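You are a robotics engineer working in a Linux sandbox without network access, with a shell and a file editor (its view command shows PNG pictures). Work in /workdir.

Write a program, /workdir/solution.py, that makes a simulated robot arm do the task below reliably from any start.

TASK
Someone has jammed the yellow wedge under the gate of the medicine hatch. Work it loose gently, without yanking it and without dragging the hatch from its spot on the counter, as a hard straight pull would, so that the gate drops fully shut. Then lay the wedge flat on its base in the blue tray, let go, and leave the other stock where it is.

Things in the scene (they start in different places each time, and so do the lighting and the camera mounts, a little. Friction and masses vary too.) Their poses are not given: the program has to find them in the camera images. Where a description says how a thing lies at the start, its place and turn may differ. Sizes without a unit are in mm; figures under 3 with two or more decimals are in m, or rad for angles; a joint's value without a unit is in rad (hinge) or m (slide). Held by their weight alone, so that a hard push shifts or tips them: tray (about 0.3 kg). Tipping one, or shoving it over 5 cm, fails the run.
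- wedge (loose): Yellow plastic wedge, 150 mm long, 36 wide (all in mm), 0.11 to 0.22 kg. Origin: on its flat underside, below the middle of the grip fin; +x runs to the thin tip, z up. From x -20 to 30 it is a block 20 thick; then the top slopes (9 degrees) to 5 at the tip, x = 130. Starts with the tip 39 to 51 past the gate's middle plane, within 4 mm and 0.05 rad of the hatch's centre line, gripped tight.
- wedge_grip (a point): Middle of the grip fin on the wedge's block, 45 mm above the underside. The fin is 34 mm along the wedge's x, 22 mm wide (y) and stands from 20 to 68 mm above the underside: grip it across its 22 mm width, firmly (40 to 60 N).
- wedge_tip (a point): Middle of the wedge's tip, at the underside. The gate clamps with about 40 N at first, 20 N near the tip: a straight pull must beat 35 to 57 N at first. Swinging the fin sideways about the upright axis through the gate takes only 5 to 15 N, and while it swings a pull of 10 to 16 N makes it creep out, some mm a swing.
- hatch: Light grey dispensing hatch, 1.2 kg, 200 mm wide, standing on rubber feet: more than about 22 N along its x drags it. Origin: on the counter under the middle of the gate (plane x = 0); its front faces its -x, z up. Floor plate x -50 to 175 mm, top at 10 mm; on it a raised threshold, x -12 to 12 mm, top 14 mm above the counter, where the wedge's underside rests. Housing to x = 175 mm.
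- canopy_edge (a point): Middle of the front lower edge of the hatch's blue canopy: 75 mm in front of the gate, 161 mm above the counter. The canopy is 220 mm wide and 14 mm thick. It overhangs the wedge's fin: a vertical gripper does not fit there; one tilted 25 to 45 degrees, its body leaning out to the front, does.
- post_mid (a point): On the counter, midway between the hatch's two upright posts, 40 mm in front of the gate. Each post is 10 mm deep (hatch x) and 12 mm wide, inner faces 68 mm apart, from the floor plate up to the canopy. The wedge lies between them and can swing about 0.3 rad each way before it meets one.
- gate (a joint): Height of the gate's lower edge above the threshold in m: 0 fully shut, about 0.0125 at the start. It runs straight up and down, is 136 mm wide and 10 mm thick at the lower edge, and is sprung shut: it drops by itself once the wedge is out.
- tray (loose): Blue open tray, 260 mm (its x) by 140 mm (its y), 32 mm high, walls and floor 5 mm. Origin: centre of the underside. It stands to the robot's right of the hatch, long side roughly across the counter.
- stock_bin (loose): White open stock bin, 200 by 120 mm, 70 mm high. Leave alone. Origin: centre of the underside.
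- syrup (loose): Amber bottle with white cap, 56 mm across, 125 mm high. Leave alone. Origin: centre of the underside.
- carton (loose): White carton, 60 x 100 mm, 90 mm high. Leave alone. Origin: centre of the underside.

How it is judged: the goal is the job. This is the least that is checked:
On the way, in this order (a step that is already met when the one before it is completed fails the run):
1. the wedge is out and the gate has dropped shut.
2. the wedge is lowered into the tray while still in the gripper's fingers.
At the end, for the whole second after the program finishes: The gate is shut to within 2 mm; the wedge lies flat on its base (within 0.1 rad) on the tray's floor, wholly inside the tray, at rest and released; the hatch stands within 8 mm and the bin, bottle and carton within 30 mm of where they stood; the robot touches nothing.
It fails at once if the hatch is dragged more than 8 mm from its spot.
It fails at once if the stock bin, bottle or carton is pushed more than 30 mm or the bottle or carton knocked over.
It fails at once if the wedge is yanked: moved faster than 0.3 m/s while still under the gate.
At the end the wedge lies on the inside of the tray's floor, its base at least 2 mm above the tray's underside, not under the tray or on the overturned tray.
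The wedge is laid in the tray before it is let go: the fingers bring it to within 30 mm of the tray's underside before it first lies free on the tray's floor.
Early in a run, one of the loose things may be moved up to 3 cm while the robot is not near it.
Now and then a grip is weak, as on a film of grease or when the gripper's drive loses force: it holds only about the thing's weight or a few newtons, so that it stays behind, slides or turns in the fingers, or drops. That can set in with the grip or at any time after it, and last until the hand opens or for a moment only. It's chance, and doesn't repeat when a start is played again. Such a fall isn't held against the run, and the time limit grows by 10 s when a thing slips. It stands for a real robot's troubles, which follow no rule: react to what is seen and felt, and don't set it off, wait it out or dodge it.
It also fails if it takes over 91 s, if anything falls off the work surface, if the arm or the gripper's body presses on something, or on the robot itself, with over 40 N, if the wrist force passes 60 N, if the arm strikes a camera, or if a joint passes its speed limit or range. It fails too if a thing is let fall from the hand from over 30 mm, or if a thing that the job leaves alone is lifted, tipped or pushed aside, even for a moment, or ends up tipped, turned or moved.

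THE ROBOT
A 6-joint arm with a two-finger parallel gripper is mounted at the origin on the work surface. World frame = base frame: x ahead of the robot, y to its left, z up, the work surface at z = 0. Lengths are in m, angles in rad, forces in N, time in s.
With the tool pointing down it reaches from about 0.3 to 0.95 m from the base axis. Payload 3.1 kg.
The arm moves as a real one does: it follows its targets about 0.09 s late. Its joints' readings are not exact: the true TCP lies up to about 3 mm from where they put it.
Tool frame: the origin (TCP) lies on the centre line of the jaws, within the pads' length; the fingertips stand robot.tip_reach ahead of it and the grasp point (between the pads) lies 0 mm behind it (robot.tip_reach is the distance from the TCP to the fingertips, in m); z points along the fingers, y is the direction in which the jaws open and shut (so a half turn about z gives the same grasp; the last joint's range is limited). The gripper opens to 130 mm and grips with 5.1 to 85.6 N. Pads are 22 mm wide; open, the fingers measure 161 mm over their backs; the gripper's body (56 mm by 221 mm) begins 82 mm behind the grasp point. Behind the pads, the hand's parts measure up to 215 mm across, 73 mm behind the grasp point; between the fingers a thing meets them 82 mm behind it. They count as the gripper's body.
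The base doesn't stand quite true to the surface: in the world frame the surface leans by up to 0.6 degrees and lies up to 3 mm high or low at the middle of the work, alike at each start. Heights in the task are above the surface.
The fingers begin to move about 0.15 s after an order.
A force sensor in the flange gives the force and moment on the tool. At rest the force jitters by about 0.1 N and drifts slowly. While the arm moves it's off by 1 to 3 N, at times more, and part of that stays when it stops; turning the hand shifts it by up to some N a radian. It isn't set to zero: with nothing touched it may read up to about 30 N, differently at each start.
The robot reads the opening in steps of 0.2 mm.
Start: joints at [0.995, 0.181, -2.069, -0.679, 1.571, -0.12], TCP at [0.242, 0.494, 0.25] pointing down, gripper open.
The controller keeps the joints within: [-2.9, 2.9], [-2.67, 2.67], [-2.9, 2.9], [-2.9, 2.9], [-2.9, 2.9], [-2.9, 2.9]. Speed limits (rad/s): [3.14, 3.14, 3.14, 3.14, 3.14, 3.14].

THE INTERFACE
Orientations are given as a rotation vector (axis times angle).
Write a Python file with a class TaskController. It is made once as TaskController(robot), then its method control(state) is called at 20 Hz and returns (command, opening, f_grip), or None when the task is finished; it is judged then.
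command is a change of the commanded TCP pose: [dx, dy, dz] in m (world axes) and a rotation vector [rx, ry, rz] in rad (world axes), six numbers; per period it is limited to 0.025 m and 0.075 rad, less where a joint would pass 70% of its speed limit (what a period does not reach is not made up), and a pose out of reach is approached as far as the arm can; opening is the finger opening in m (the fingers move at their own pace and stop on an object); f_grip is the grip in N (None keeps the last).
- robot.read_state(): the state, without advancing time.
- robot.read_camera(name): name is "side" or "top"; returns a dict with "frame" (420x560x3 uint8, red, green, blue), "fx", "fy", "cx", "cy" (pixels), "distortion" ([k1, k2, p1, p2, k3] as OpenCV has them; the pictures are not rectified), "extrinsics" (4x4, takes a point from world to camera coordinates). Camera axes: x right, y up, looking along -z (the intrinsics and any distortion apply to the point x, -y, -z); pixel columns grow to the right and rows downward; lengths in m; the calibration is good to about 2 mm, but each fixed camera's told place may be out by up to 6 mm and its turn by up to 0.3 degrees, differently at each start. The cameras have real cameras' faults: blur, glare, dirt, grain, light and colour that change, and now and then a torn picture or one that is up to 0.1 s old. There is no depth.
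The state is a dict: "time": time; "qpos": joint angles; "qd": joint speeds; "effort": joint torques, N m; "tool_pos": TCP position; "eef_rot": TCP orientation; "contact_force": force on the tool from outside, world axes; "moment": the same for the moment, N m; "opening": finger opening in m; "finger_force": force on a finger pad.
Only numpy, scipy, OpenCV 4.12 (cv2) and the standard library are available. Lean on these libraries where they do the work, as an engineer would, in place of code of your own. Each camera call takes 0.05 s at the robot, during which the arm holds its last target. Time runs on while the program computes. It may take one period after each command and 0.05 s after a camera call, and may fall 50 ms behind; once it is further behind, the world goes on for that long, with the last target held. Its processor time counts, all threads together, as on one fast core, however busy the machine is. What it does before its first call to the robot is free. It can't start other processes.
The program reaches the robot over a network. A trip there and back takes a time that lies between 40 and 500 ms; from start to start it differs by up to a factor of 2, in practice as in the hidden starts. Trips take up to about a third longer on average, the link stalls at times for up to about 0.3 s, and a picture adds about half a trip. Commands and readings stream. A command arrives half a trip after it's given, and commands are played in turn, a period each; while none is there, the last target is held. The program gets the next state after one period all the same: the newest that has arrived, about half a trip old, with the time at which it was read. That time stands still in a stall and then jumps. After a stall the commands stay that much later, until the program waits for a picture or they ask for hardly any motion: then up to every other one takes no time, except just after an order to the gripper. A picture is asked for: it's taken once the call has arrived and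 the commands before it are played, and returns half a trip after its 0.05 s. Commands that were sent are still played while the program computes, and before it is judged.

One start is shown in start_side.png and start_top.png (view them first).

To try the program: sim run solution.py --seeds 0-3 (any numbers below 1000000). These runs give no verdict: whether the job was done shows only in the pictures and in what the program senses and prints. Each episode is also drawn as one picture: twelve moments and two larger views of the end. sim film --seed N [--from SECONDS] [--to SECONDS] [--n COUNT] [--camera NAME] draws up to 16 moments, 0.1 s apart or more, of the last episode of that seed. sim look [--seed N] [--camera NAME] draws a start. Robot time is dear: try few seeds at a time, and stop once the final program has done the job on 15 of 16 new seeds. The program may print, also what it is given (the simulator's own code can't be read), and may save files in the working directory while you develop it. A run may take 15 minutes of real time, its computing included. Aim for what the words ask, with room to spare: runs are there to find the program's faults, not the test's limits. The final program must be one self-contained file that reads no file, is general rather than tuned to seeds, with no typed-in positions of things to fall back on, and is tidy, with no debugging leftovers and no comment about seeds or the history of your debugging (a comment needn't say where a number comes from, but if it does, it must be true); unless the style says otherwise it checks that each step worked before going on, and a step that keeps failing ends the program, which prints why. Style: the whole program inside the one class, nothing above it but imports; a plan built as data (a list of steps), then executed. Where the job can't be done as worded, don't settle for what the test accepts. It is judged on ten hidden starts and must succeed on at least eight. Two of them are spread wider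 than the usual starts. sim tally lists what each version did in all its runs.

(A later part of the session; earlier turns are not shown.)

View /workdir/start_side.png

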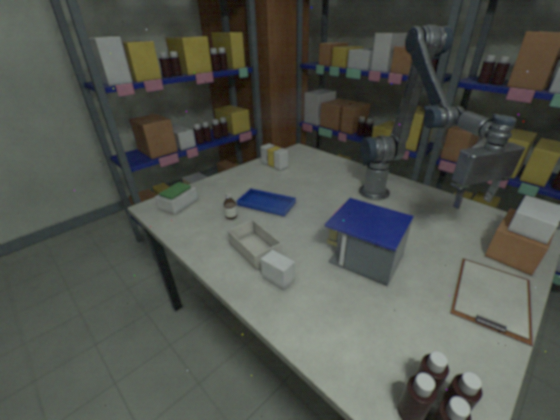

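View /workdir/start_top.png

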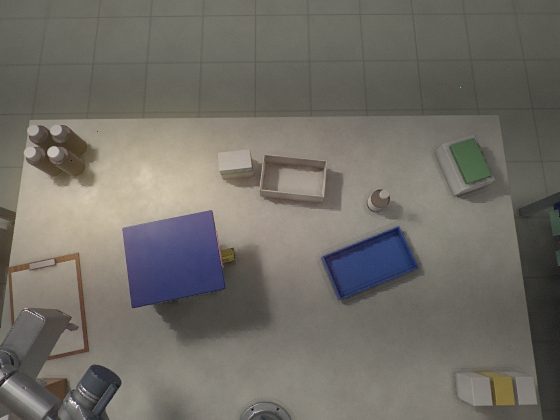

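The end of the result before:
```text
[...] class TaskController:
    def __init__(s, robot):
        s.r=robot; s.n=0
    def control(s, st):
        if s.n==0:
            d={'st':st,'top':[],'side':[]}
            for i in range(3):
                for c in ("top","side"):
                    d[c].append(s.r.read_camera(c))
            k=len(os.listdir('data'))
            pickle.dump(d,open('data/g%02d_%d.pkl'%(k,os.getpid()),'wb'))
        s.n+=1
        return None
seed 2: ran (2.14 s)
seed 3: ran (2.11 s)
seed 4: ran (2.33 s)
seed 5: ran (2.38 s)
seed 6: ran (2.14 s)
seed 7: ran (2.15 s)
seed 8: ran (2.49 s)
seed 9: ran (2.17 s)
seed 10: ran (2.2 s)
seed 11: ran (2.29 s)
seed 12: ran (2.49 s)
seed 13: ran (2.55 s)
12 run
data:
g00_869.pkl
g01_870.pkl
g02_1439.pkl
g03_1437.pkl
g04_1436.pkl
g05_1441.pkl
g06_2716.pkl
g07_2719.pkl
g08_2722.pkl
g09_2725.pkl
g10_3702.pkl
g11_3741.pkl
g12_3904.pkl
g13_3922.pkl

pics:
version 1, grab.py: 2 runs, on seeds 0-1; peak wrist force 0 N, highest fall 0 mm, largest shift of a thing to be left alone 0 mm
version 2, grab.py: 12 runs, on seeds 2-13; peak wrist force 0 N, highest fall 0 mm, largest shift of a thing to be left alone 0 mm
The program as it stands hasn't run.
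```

```bash
cd /workdir; cat > mont.py <<'E'
import pickle,glob,cv2,numpy as np
D=[pickle.load(open(f,'rb')) for f in sorted(glob.glob('data/g*.pkl'))]
for c in('top','side'):
    ims=[d[c][0]['frame'][:,:,::-1] for d in D[2:14]]
    cv2.imwrite('m_%s.png'%c,np.vstack([np.hstack(ims[i:i+3]) for i in range(0,12,3)]))
for d in D:
    for c in ('top','side'):
        E=d[c][0]['extrinsics'];print(c,np.round(-E[:3,:3].T@E[:3,3],3),end=' ')
    print()
E
python3 mont.py
```

View /workdir/m_top.png

View /workdir/m_side.png

```text
top [ 0.34  -0.027  1.281] side [1.267 0.659 0.758] 
top [ 0.358 -0.038  1.26 ] side [1.267 0.645 0.744] 
top [ 0.341 -0.04   1.284] side [1.283 0.632 0.773] 
top [ 0.352 -0.01   1.286] side [1.263 0.664 0.78 ] 
top [ 0.365 -0.027  1.287] side [1.247 0.669 0.744] 
top [ 0.35  -0.015  1.272] side [1.25  0.656 0.764] 
top [ 0.377 -0.041  1.274] side [1.267 0.646 0.757] 
top [ 0.337 -0.037  1.265] side [1.249 0.641 0.764] 
top [ 0.372 -0.019  1.276] side [1.282 0.647 0.782] 
top [ 0.351 -0.028  1.285] side [1.28  0.662 0.766] 
top [ 0.377 -0.037  1.291] side [1.284 0.664 0.783] 
top [ 0.347 -0.035  1.291] side [1.274 0.643 0.786] 
top [ 0.36  -0.02   1.274] side [1.25  0.664 0.776] 
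top [ 0.375 -0.03   1.287] side [1.254 0.652 0.774]
```

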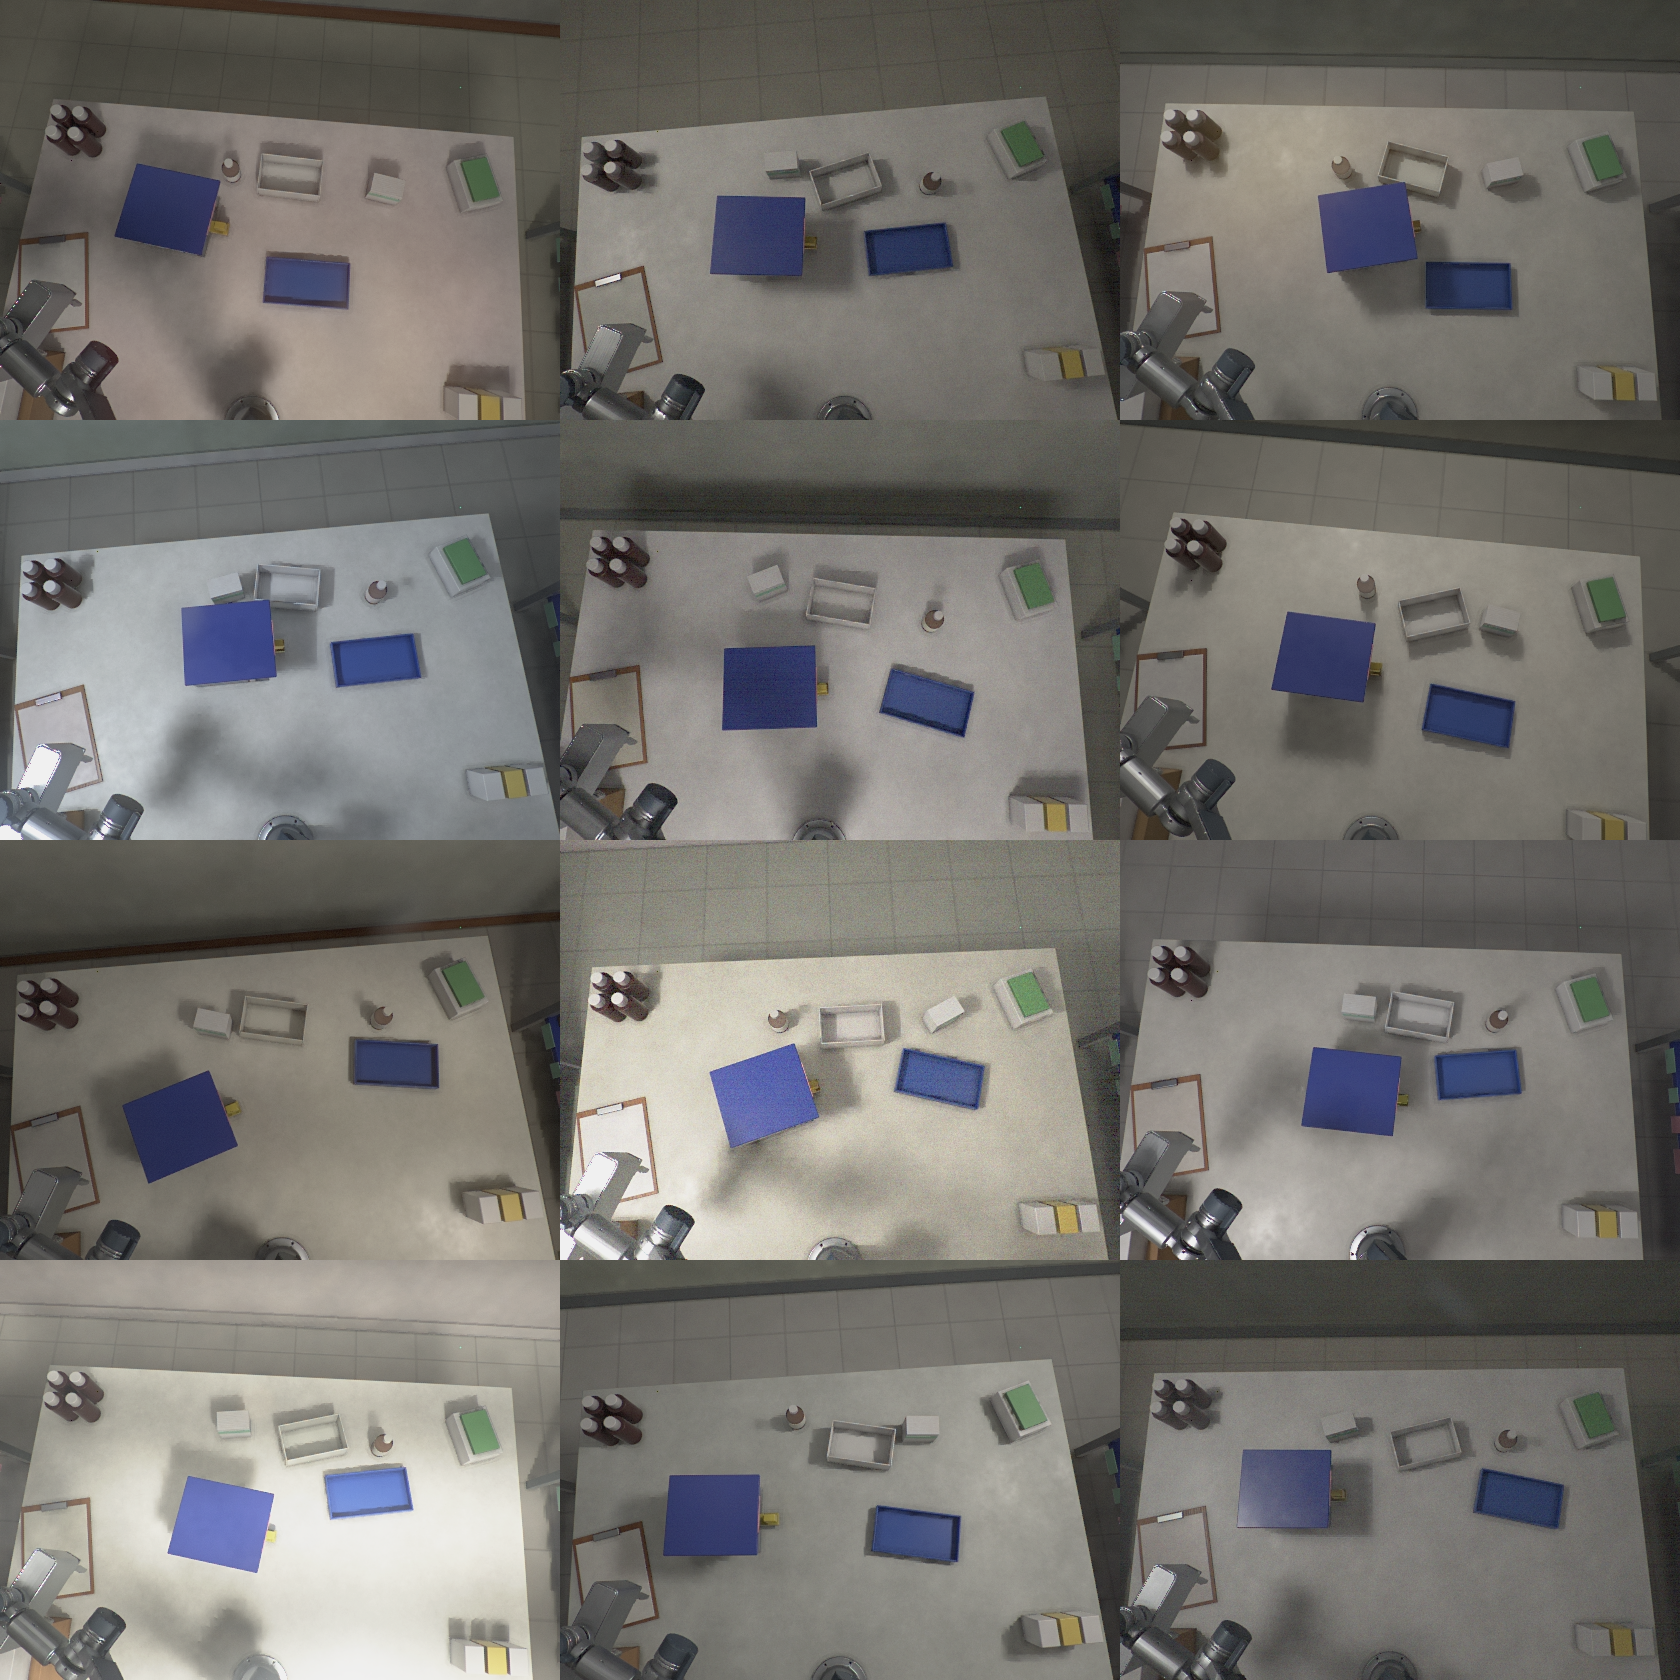

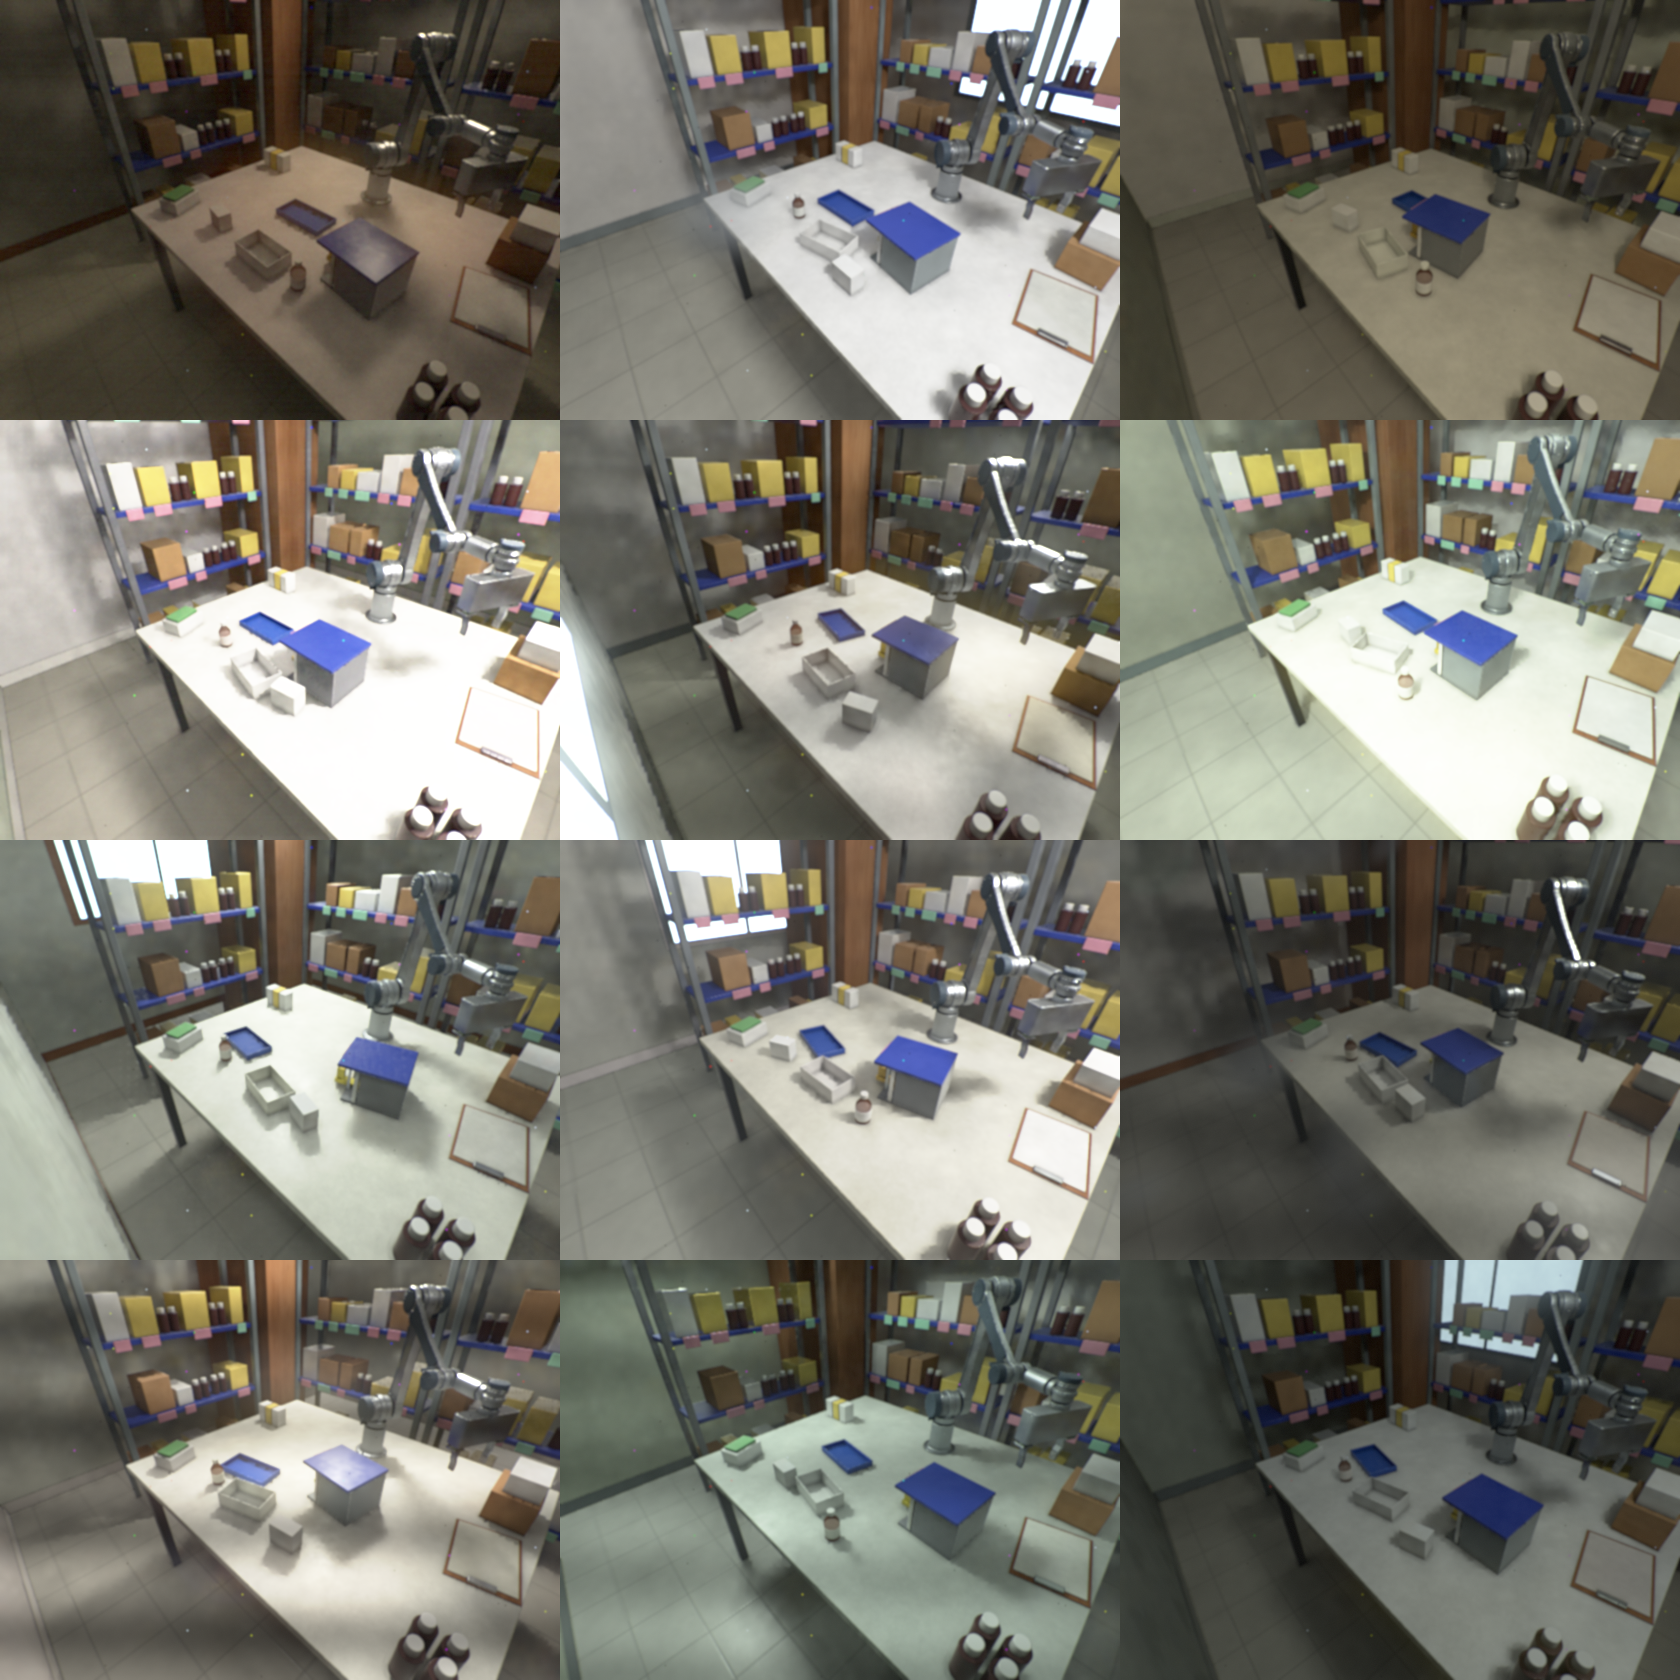

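```bash
cd /workdir; cat > vis.py <<'E'
import pickle,glob,cv2,numpy as np
D=[pickle.load(open(f,'rb')) for f in sorted(glob.glob('data/g*.pkl'))]
def proj(c,P):
    P=np.asarray(P,float).reshape(-1,3);E=c['extrinsics'];q=(P@E[:3,:3].T+E[:3,3])*[1,-1,-1]
    K=np.array([[c['fx'],0,c['cx']],[0,c['fy'],c['cy']],[0,0,1]])
    return cv2.projectPoints(q,np.zeros(3),np.zeros(3),K,c['distortion'])[0].reshape(-1,2)
def back(c,uv,z):
    K=np.array([[c['fx'],0,c['cx']],[0,c['fy'],c['cy']],[0,0,1]])
    n=cv2.undistortPoints(np.asarray(uv,float).reshape(-1,1,2),K,c['distortion']).reshape(-1,2)
    E=c['extrinsics'];R=E[:3,:3];o=-R.T@E[:3,3]
    d=np.c_[n[:,0],-n[:,1],-np.ones(len(n))]@R
    return o+d*((z-o[2])/d[:,2])[:,None]
if __name__=='__main__':
  T=[];S=[]
  for d in D:
    c=d['top'][0]; f=np.mean([x['frame'] for x in d['top']],0).astype(np.float32)
    m=((f[...,2]-np.maximum(f[...,0],f[...,1]))/(f[...,2]+10)>0.17).astype(np.uint8)
    m=cv2.morphologyEx(m,cv2.MORPH_OPEN,np.ones((3,3)))
    cs=sorted(cv2.findContours(m,cv2.RETR_EXTERNAL,cv2.CHAIN_APPROX_NONE)[0],key=cv2.contourArea)[::-1][:2]
    for k,z in zip(cs,(.175,.032)):
        r=cv2.minAreaRect((back(c,k[:,0],z)[:,:2]*1000).astype(np.float32));print(np.round(np.hstack(r),1),end=' ')
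    print()
    u,v=cs[0][:,0].mean(0).astype(int)
    g=lambda im:np.clip(im*(200/np.percentile(im,90)),0,255).astype(np.uint8)[:,:,::-1]
    T.append(cv2.resize(g(f[v-30:v+30,u+25:u+85]),None,fx=7,fy=7,interpolation=cv2.INTER_CUBIC))
    c2=d['side'][0]; u,v=proj(c2,back(c,[[u,v]],.175)-[0,0,.07])[0].astype(int);f=np.mean([x['frame'] for x in d['side']],0).astype(np.float32)
    S.append(cv2.resize(g(f[v-50:v+55,u-60:u+45]),None,fx=4,fy=4,interpolation=cv2.INTER_CUBIC))
  for n,I in(('zt',T),('zs',S)): cv2.imwrite(n+'.png',np.vstack([np.hstack(I[i:i+4]) for i in range(2,14,4)]))
E
python3 vis.py
```

View /workdir/zt.png

View /workdir/zs.png

```text
[471.2 156.6 219.8 249.1  22.9] [ 485.  -210.2  260.4  141.6   86.4] 
[564.6 122.4 248.  219.   80.6] [ 570.6 -233.1  141.   262.2   16.2] 
[579.4 284.2 247.6 217.8  82.6] [ 4.211e+02 -1.260e+02  1.247e+02  2.553e+02  4.000e-01] 
[557.3 188.2 248.8 219.1  83.4] [ 496.5 -244.7  141.1  263.     0.5] 
[535.4  69.8 220.3 248.7  10.4] [ 383.5 -234.3  139.   258.2    0.4] 
[576.  103.8 248.7 222.1  89.7] [ 5.025e+02 -3.272e+02  1.418e+02  2.650e+02  5.000e-01] 
[446.1 137.1 218.5 247.8   3.1] [ 421.1 -317.4  262.8  141.9   75. ] 
[503.  173.6 247.4 217.8  88.3] [ 392.4 -252.2  260.8  140.    84.2] 
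[423.8 234.9 218.6 248.6  17.2] [ 558.2 -404.3  240.3  140.3   81.4] 
[495.1 175.9 219.4 248.5  16.6] [ 540.1 -347.   261.6  143.    74.4] 
[466.7  79.3 249.2 219.   85.1] [ 539.3 -295.7  143.   263.6    5.8] 
[438.5 126.3 247.6 218.2  81.3] [ 571.7 -306.   140.9  261.3    9.3] 
[502.5 311.3 250.5 216.   85.8] [ 418.  -260.8  261.   140.5   78.2] 
[550.2 286.3 247.8 215.4  89.5] [ 534.1 -403.2  265.1  142.7   77.8]
```

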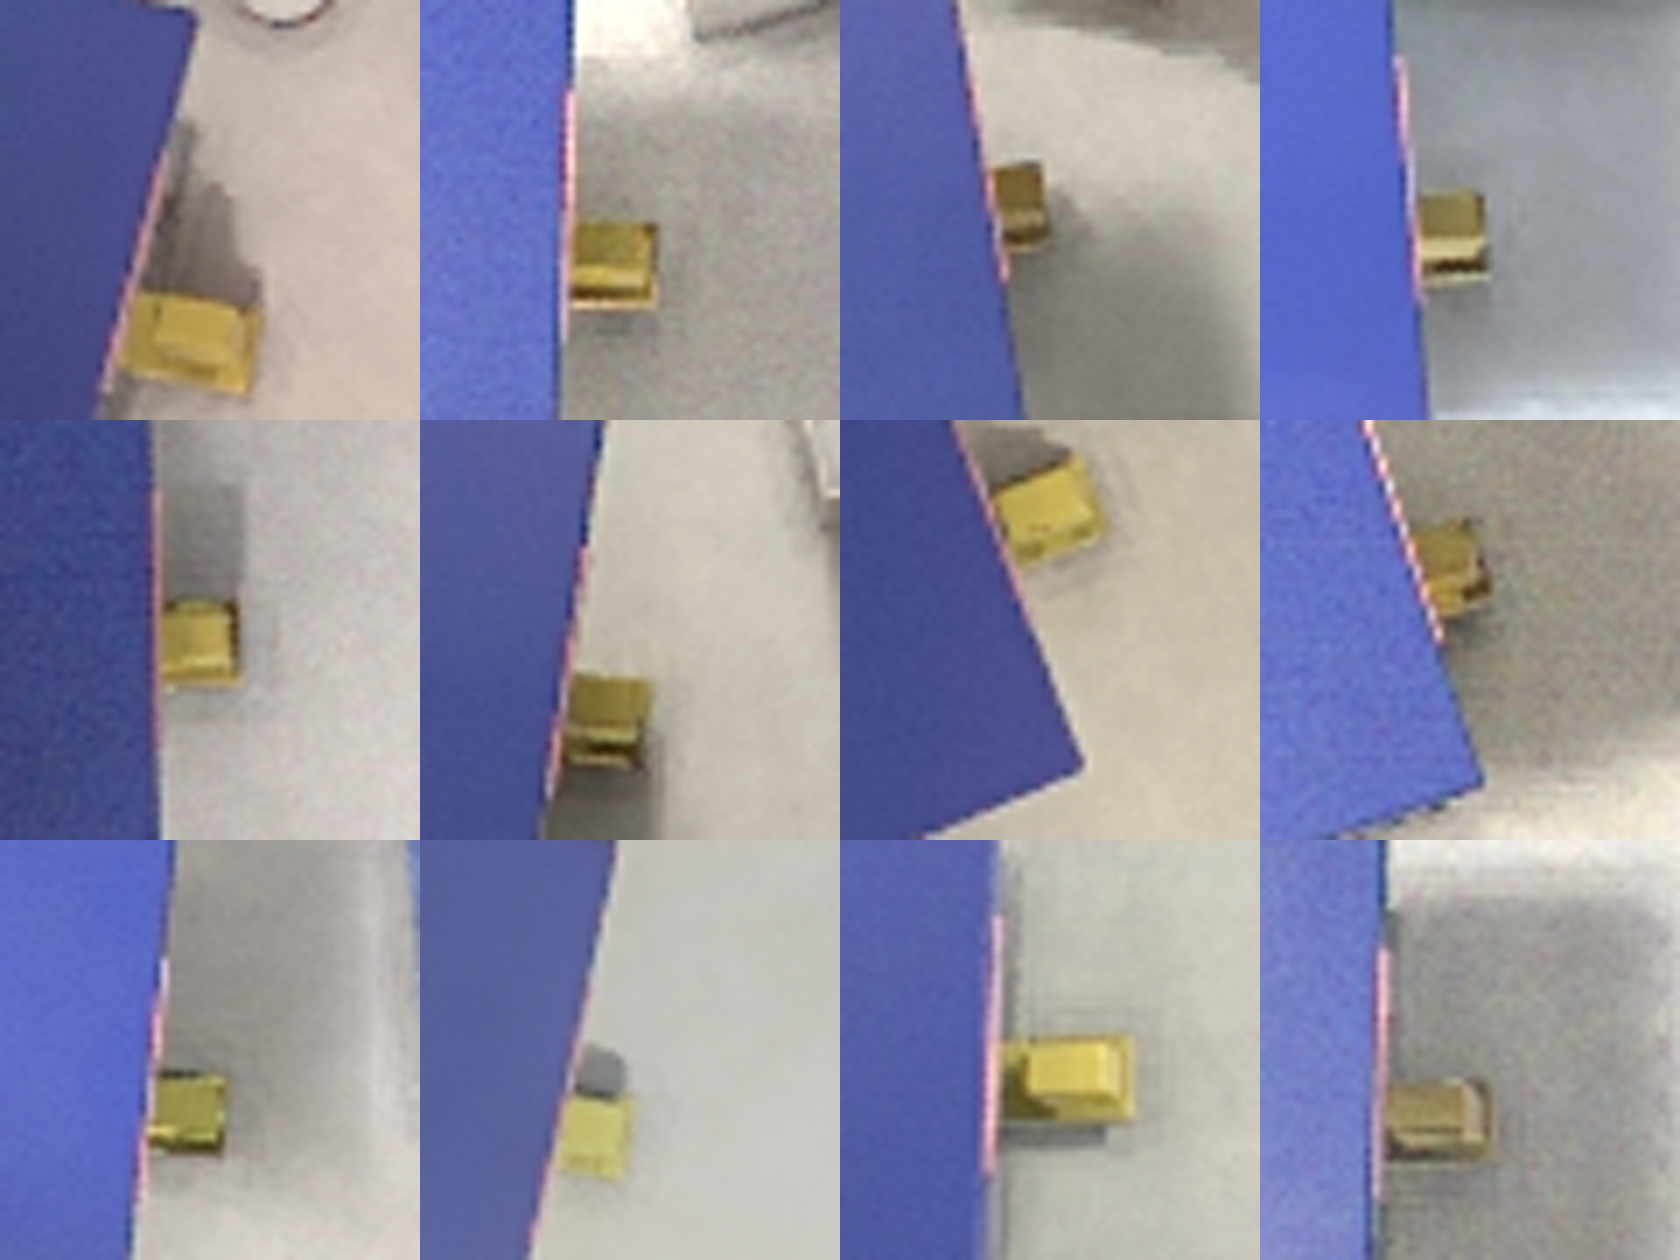

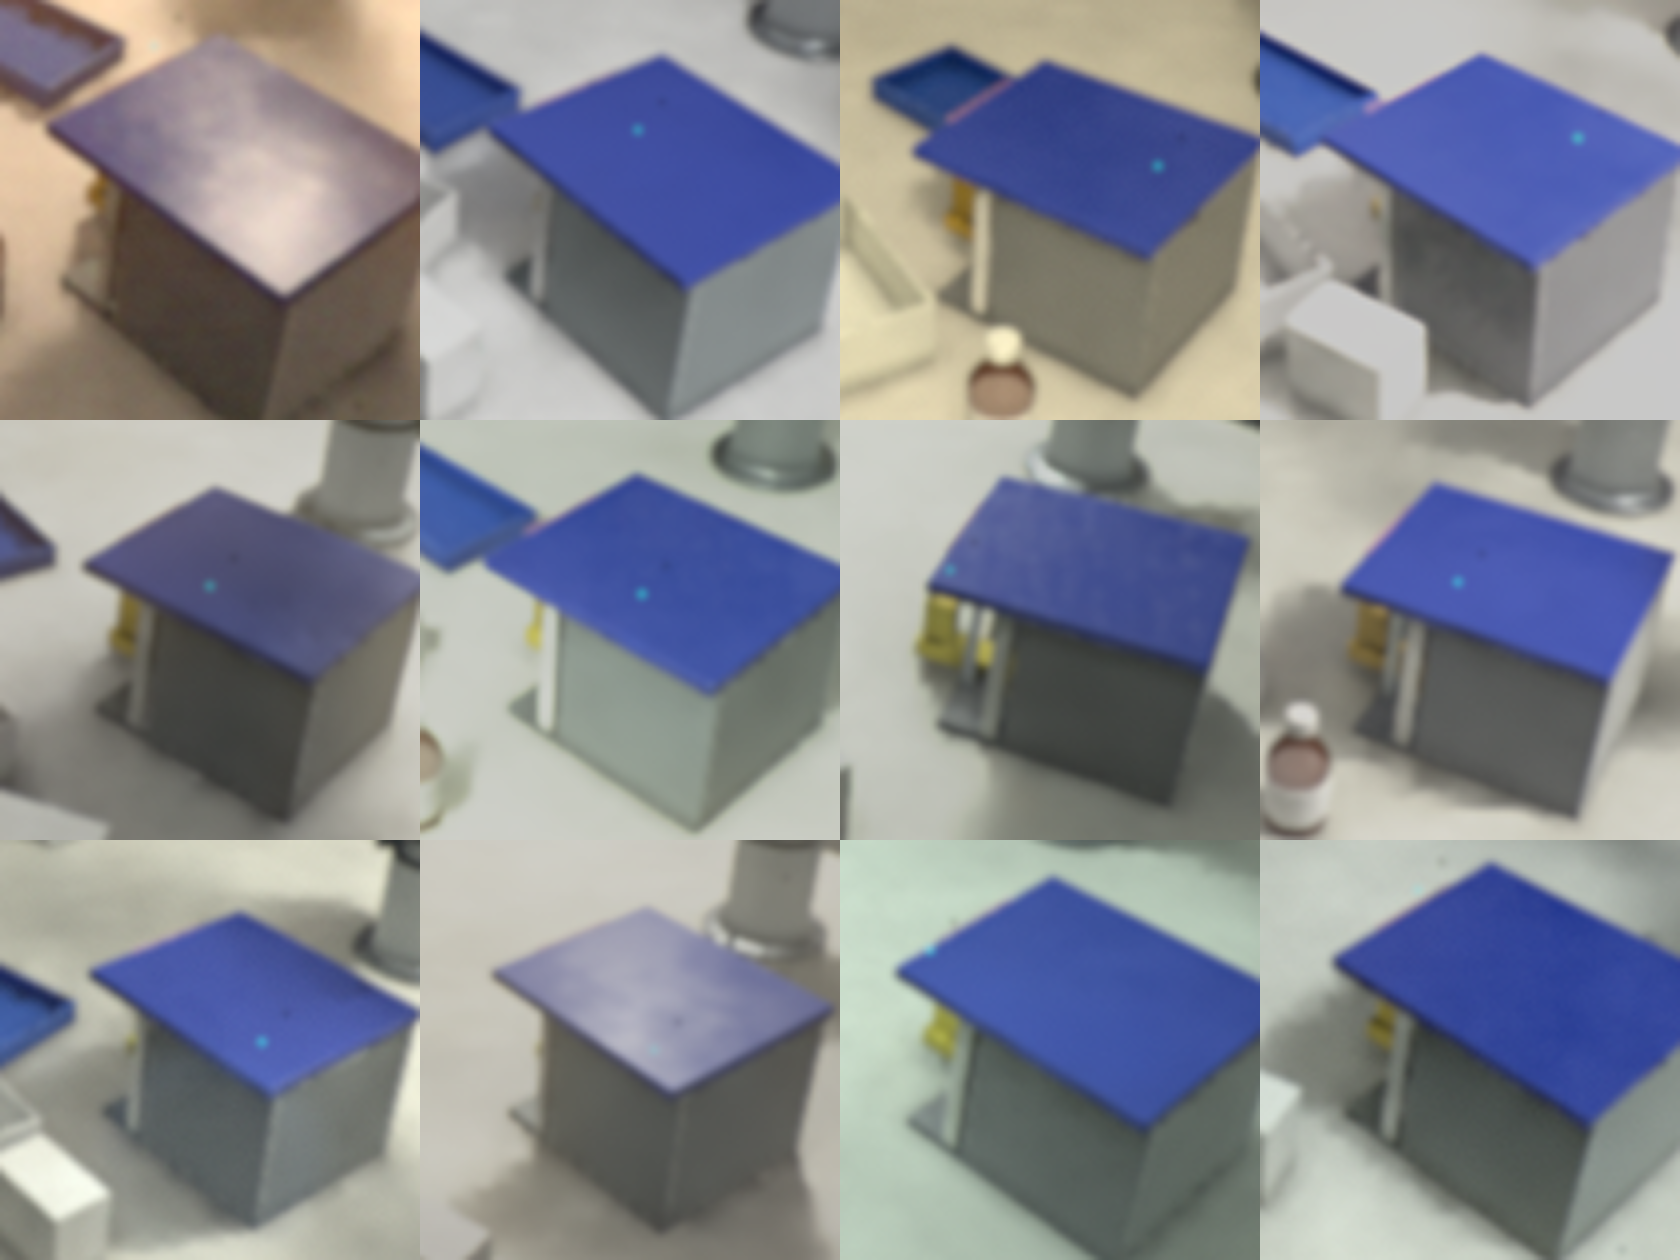

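```bash
cd /workdir; cat > solution.py <<'E'
import itertools

import cv2
import numpy as np
from scipy.optimize import least_squares
from scipy.spatial.transform import Rotation


class TaskController:
    """Wiggles the wedge out from under the hatch's gate and lays it in the tray."""

    DT = 0.05
    UP = np.array([0.0, 0.0, 1.0])

    CANOPY = ((-0.075, 0.175), (-0.110, 0.110), (0.161, 0.175))
    TRAY = ((-0.130, 0.130), (-0.070, 0.070), (0.0, 0.032))
    FIN = ((-0.017, 0.017), (-0.011, 0.011), (0.020, 0.068))
    PROFILE = ((-0.020, 0.0), (-0.020, 0.020), (0.030, 0.020), (0.130, 0.005), (0.130, 0.0))
    THRESHOLD_TOP = 0.014
    TILT = 0.58

    def __init__(self, robot):
        self.robot = robot
        self.canopy_shape = [self.box(self.CANOPY)]
        self.tray_shape = [self.box(self.TRAY)]
        self.wedge_shape = [
            np.array([(x, y, z) for x, z in self.PROFILE for y in (-0.018, 0.018)]),
            self.box(self.FIN)]
        self.run = None

    # ---------------------------------------------------------------- geometry

    @staticmethod
    def box(extent):
        return np.array(list(itertools.product(*extent)))

    @staticmethod
    def pose(x=0.0, y=0.0, z=0.0, yaw=0.0, pitch=0.0, roll=0.0):
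        T = np.eye(4)
        T[:3, :3] = Rotation.from_euler("ZYX", [yaw, pitch, roll]).as_matrix()
        T[:3, 3] = x, y, z
        return T

    @staticmethod
    def apply(T, points):
        return np.asarray(points) @ T[:3, :3].T + T[:3, 3]

    @staticmethod
    def heading(T):
        return np.arctan2(T[1, 0], T[0, 0])

    # ------------------------------------------------------------------ vision

    def picture(self, name, count=3):
        """Median of a few frames, with soft masks of what is blue and what is yellow."""
        shots = [self.robot.read_camera(name) for _ in range(count)]
        view = dict(shots[-1])
        view["K"] = np.array([[view["fx"], 0, view["cx"]], [0, view["fy"], view["cy"]], [0, 0, 1]])
        image = np.median([s["frame"] for s in shots], axis=0).astype(np.float32)
        image = cv2.GaussianBlur(image, (0, 0), 0.6)
        counter = [(x, y, 0.0) for x in np.linspace(0.2, 0.8, 15) for y in np.linspace(-0.5, 0.5, 25)]
        u, v = np.clip(self.project(view, counter), 0, np.array(image.shape[1::-1]) - 1).astype(int).T
        image /= np.median(image[v, u], axis=0)
        red, green, blue = cv2.split(image)
        level = image.max(axis=2) + 0.1
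        view["image"] = image
        view["blue"] = np.clip(((blue - np.maximum(red, green)) / level - 0.06) / 0.2, 0, 1)
        view["yellow"] = np.clip(((np.minimum(red, green) - blue) / level - 0.07) / 0.2, 0, 1)
        return view

    def project(self, view, points):
        local = self.apply(view["extrinsics"], points) * [1, -1, -1]
        pixels, _ = cv2.projectPoints(local, np.zeros(3), np.zeros(3), view["K"], view["distortion"])
        return pixels.reshape(-1, 2)

    def cover(self, view, shape, T, pixels):
        """How far each pixel is covered (0 to 1) by a shape made of convex parts."""
        outside = np.full(len(pixels), np.inf)
        for part in shape:
            corners = self.project(view, self.apply(T, part))
            hull = corners[cv2.convexHull(corners.astype(np.float32), returnPoints=False)[:, 0]]
            edges = np.roll(hull, -1, axis=0) - hull
            normals = edges[:, ::-1] * [1, -1] / (np.linalg.norm(edges, axis=1)[:, None] + 1e-9)
            distance = (normals @ pixels.T - (normals * hull).sum(axis=1)[:, None]).max(axis=0)
            outside = np.minimum(outside, distance)
        return np.clip(0.5 - outside / 2.0, 0, 1)

    def window(self, view, shape, T, margin):
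        corners = self.project(view, self.apply(T, np.vstack(shape)))
        size = np.array(view["blue"].shape[::-1])
        low = np.clip(corners.min(axis=0) - margin, 0, size - 2).astype(int)
        high = np.clip(corners.max(axis=0) + margin, low + 1, size).astype(int)
        return np.mgrid[low[0]:high[0], low[1]:high[1]].reshape(2, -1).T

    def fit(self, views, colour, shape, place, guess, hiders=(), prior=None):
        """Fits the silhouette of shape, posed by place(parameters), to a colour mask.

        Returns the pose and the overlap (0 to 1) of silhouette and mask."""
        samples = []
        for view in views:
            pixels = self.window(view, shape, place(guess), 7)
            for hider, T in hiders:
                pixels = pixels[self.cover(view, hider, T, pixels) == 0]
            samples.append((view, pixels, view[colour][pixels[:, 1], pixels[:, 0]]))
        seen = np.concatenate([mask for _, _, mask in samples])

        def drawn(p):
            T = place(p)
            return np.concatenate([self.cover(view, shape, T, pixels) for view, pixels, _ in samples])

        def misfit(p):
            return np.r_[drawn(p) - seen, prior(p) if prior else []]

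        scale = np.r_[0.003, 0.003, np.full(len(guess) - 2, 0.03)]
        step = least_squares(lambda d: misfit(guess + d * scale), np.zeros(len(guess)),
                             max_nfev=20, ftol=1e-4, xtol=1e-3).x
        best = guess + step * scale
        model = drawn(best)
        return place(best), np.minimum(model, seen).sum() / (np.maximum(model, seen).sum() + 1.0)

    def search(self, view, mask, extent, yaws):
        """Coarse x, y and yaw of the top face of a box, by matching it on a map of the counter."""
        cell, corner = 0.006, np.array([0.1, -0.75])
        grid = np.mgrid[0:140, 0:240].reshape(2, -1).T * cell + corner
        pixels = self.project(view, np.c_[grid, np.full(len(grid), extent[2][1])])
        chart = cv2.remap(mask, pixels.reshape(140, 240, 2).astype(np.float32), None, cv2.INTER_LINEAR)
        offsets = np.mgrid[-38:39, -38:39].transpose(1, 2, 0) * cell
        centre, half = np.mean(extent[:2], axis=1), np.ptp(extent[:2], axis=1) / 2
        found = []
        for yaw in yaws:
            outside = (np.abs(offsets @ self.pose(yaw=yaw)[:2, :2] - centre) - half).max(axis=2)
            kernel = np.select([outside < 0, outside < 0.025], [1.0, -1.0]).astype(np.float32)
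            _, score, _, spot = cv2.minMaxLoc(cv2.filter2D(chart, -1, kernel, borderType=cv2.BORDER_CONSTANT))
            found.append((score, *(np.array(spot[::-1]) * cell + corner), yaw))
        return np.array(max(found)[1:])

    def without(self, view, colour, shape, T):
        mask = view[colour].copy()
        pixels = self.window(view, shape, T, 3)
        u, v = pixels[self.cover(view, shape, T, pixels) > 0].T
        mask[v, u] = 0
        return mask

    def on_counter(self, p):
        return self.pose(p[0], p[1], 0.0, p[2])

    def find_hatch(self, top):
        guess = self.search(top, top["blue"], self.CANOPY, np.pi / 2 + np.arange(-0.72, 0.73, 0.08))
        return self.fit([top], "blue", self.canopy_shape, self.on_counter, guess)

    def find_tray(self, top):
        mask = self.without(top, "blue", self.canopy_shape, self.hatch)
        guess = self.search(top, mask, self.TRAY, np.pi / 2 + np.arange(-0.9, 0.91, 0.1))
        return self.fit([top], "blue", self.tray_shape, self.on_counter, guess,
                        [(self.canopy_shape, self.hatch)])

    def find_jammed_wedge(self, top, guess):
        """guess: the wedge's x, y and yaw in the hatch's frame."""
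        def place(p):
            return self.hatch @ self.pose(p[0], p[1], self.THRESHOLD_TOP, p[2])

        def prior(p):
            return [(p[1] - p[0] * np.tan(p[2])) / 0.004, (p[2] - guess[2]) / 0.03]

        return self.fit([top], "yellow", self.wedge_shape, place, np.array(guess),
                        [(self.canopy_shape, self.hatch)], prior)
E
cat > off.py <<'E'
import time,numpy as np,cv2
from vis import D
from solution import TaskController as C
class R:
    def __init__(s,d): s.d=d;s.i=0
    def read_camera(s,n): s.i+=1; return s.d[n][s.i%3]
def draw(c,v,items,z=3):
    im=cv2.resize(np.clip(v['image']*170,0,255).astype(np.uint8)[:,:,::-1],None,fx=z,fy=z,interpolation=cv2.INTER_CUBIC)
    for sh,T in items:
        for p in sh:
            h=cv2.convexHull(((c.project(v,c.apply(T,p))+.5)*z*16-8).astype(np.int32)); cv2.polylines(im,[h],True,(0,0,255),1,cv2.LINE_AA,4)
    return im
if __name__=='__main__':
  I=[]
  for d in D:
    c=C(R(d));t=time.process_time();top=c.picture('top');side=c.picture('side');t1=time.process_time()
    c.hatch,q=c.find_hatch(top);tr,q2=c.find_tray(top);w,q3=c.find_jammed_wedge(top,(-.085,0,0));t2=time.process_time()
    rel=np.linalg.inv(c.hatch)@w
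    h2,q4=c.fit([side],'blue',c.canopy_shape,c.on_counter,np.r_[c.hatch[:2,3],c.heading(c.hatch)],[(c.tray_shape,tr)])
    r2=np.linalg.inv(c.hatch)@h2
    print(np.round([*c.hatch[:2,3],c.heading(c.hatch)-1.571,q],3),np.round([*tr[:2,3],c.heading(tr)-1.571,q2],3),'w',np.round(rel[:2,3]*1e3,1),round(c.heading(rel),3),round(q3,2),'side',np.round(r2[:2,3]*1e3,1),round(c.heading(r2),3),round(q4,2),'t %.2f %.2f'%(t1-t,t2-t1))
    I.append(draw(c,top,[(c.canopy_shape,c.hatch),(c.tray_shape,tr),(c.wedge_shape,w)],2)[260:680,220:900])
  cv2.imwrite('o.png',np.vstack([np.hstack(I[i:i+3]) for i in range(2,14,3)]))
E
python3 off.py
```

View /workdir/o.png

```text
[0.492 0.111 0.399 0.977] [ 0.486 -0.211 -0.055  0.985] w [-84.8   2.1] -0.007 0.86 side [-9.7 -0.4] -0.021 0.96 t 0.17 1.03
[ 0.557  0.074 -0.164  0.973] [ 0.572 -0.234  0.282  0.984] w [-77.7   2.2] -0.009 0.33 side [-2.3  5. ] 0.005 0.97 t 0.09 0.92
[ 0.574  0.236 -0.128  0.973] [ 0.415 -0.127  0.008  0.924] w [-85.7   1.3] 0.001 0.95 side [-17.4   2.7] -0.058 0.24 t 0.08 0.92
[ 0.552  0.139 -0.117  0.982] [ 0.497 -0.247  0.01   0.985] w [-82.4  -3.3] 0.009 0.93 side [ 6.9 -7. ] -0.007 0.95 t 0.09 0.89
[0.545 0.021 0.181 0.985] [ 0.383 -0.235  0.01   0.985] w [-83.6  -0. ] -0.0 0.7 side [6.3 1.7] -0.017 0.97 t 0.09 0.88
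[ 0.576  0.054 -0.003  0.98 ] [ 0.503 -0.33   0.009  0.985] w [-84.6  -0.7] 0.001 0.79 side [ 0.3 -0.9] -0.012 0.96 t 0.09 0.87
[0.449 0.088 0.058 0.981] [ 0.421 -0.319 -0.261  0.985] w [-83.4   0.4] 0.0 0.92 side [ 5.2 -0.3] -0.019 0.87 t 0.08 0.88
[ 0.502  0.124 -0.031  0.98 ] [ 0.392 -0.253 -0.102  0.983] w [-79.9  -3. ] 0.011 0.9 side [ 0.  -2.3] -0.015 0.96 t 0.08 0.89
[0.438 0.188 0.299 0.987] [ 0.558 -0.417 -0.151  0.963] w [-87.3  -0.5] 0.0 0.93 side [-0.8  9.3] -0.014 0.97 t 0.08 0.89
[0.51  0.129 0.293 0.983] [ 0.542 -0.349 -0.268  0.983] w [-78.7   1.3] -0.005 0.85 side [ 1.4 -1.2] 0.002 0.94 t 0.08 0.89
[ 0.463  0.03  -0.086  0.986] [ 0.54  -0.297  0.101  0.985] w [-89.5   0.7] 0.0 0.87 side [4.  3.9] -0.015 0.95 t 0.08 0.86
[ 0.431  0.077 -0.153  0.985] [ 0.573 -0.308  0.164  0.983] w [-79.7  -1.1] 0.006 0.84 side [-5.4 -3.3] -0.02 0.54 t 0.07 0.88
[ 0.5    0.263 -0.063  0.979] [ 0.418 -0.262 -0.205  0.987] w [-87.4  -0.5] 0.001 0.92 side [-4.4  1.5] -0.007 0.96 t 0.08 0.85
[ 0.55   0.237 -0.007  0.823] [ 0.536 -0.406 -0.216  0.981] w [-74.5   0.2] -0.004 0.53 side [-5.  12.5] -0.012 0.98 t 0.09 0.90
```

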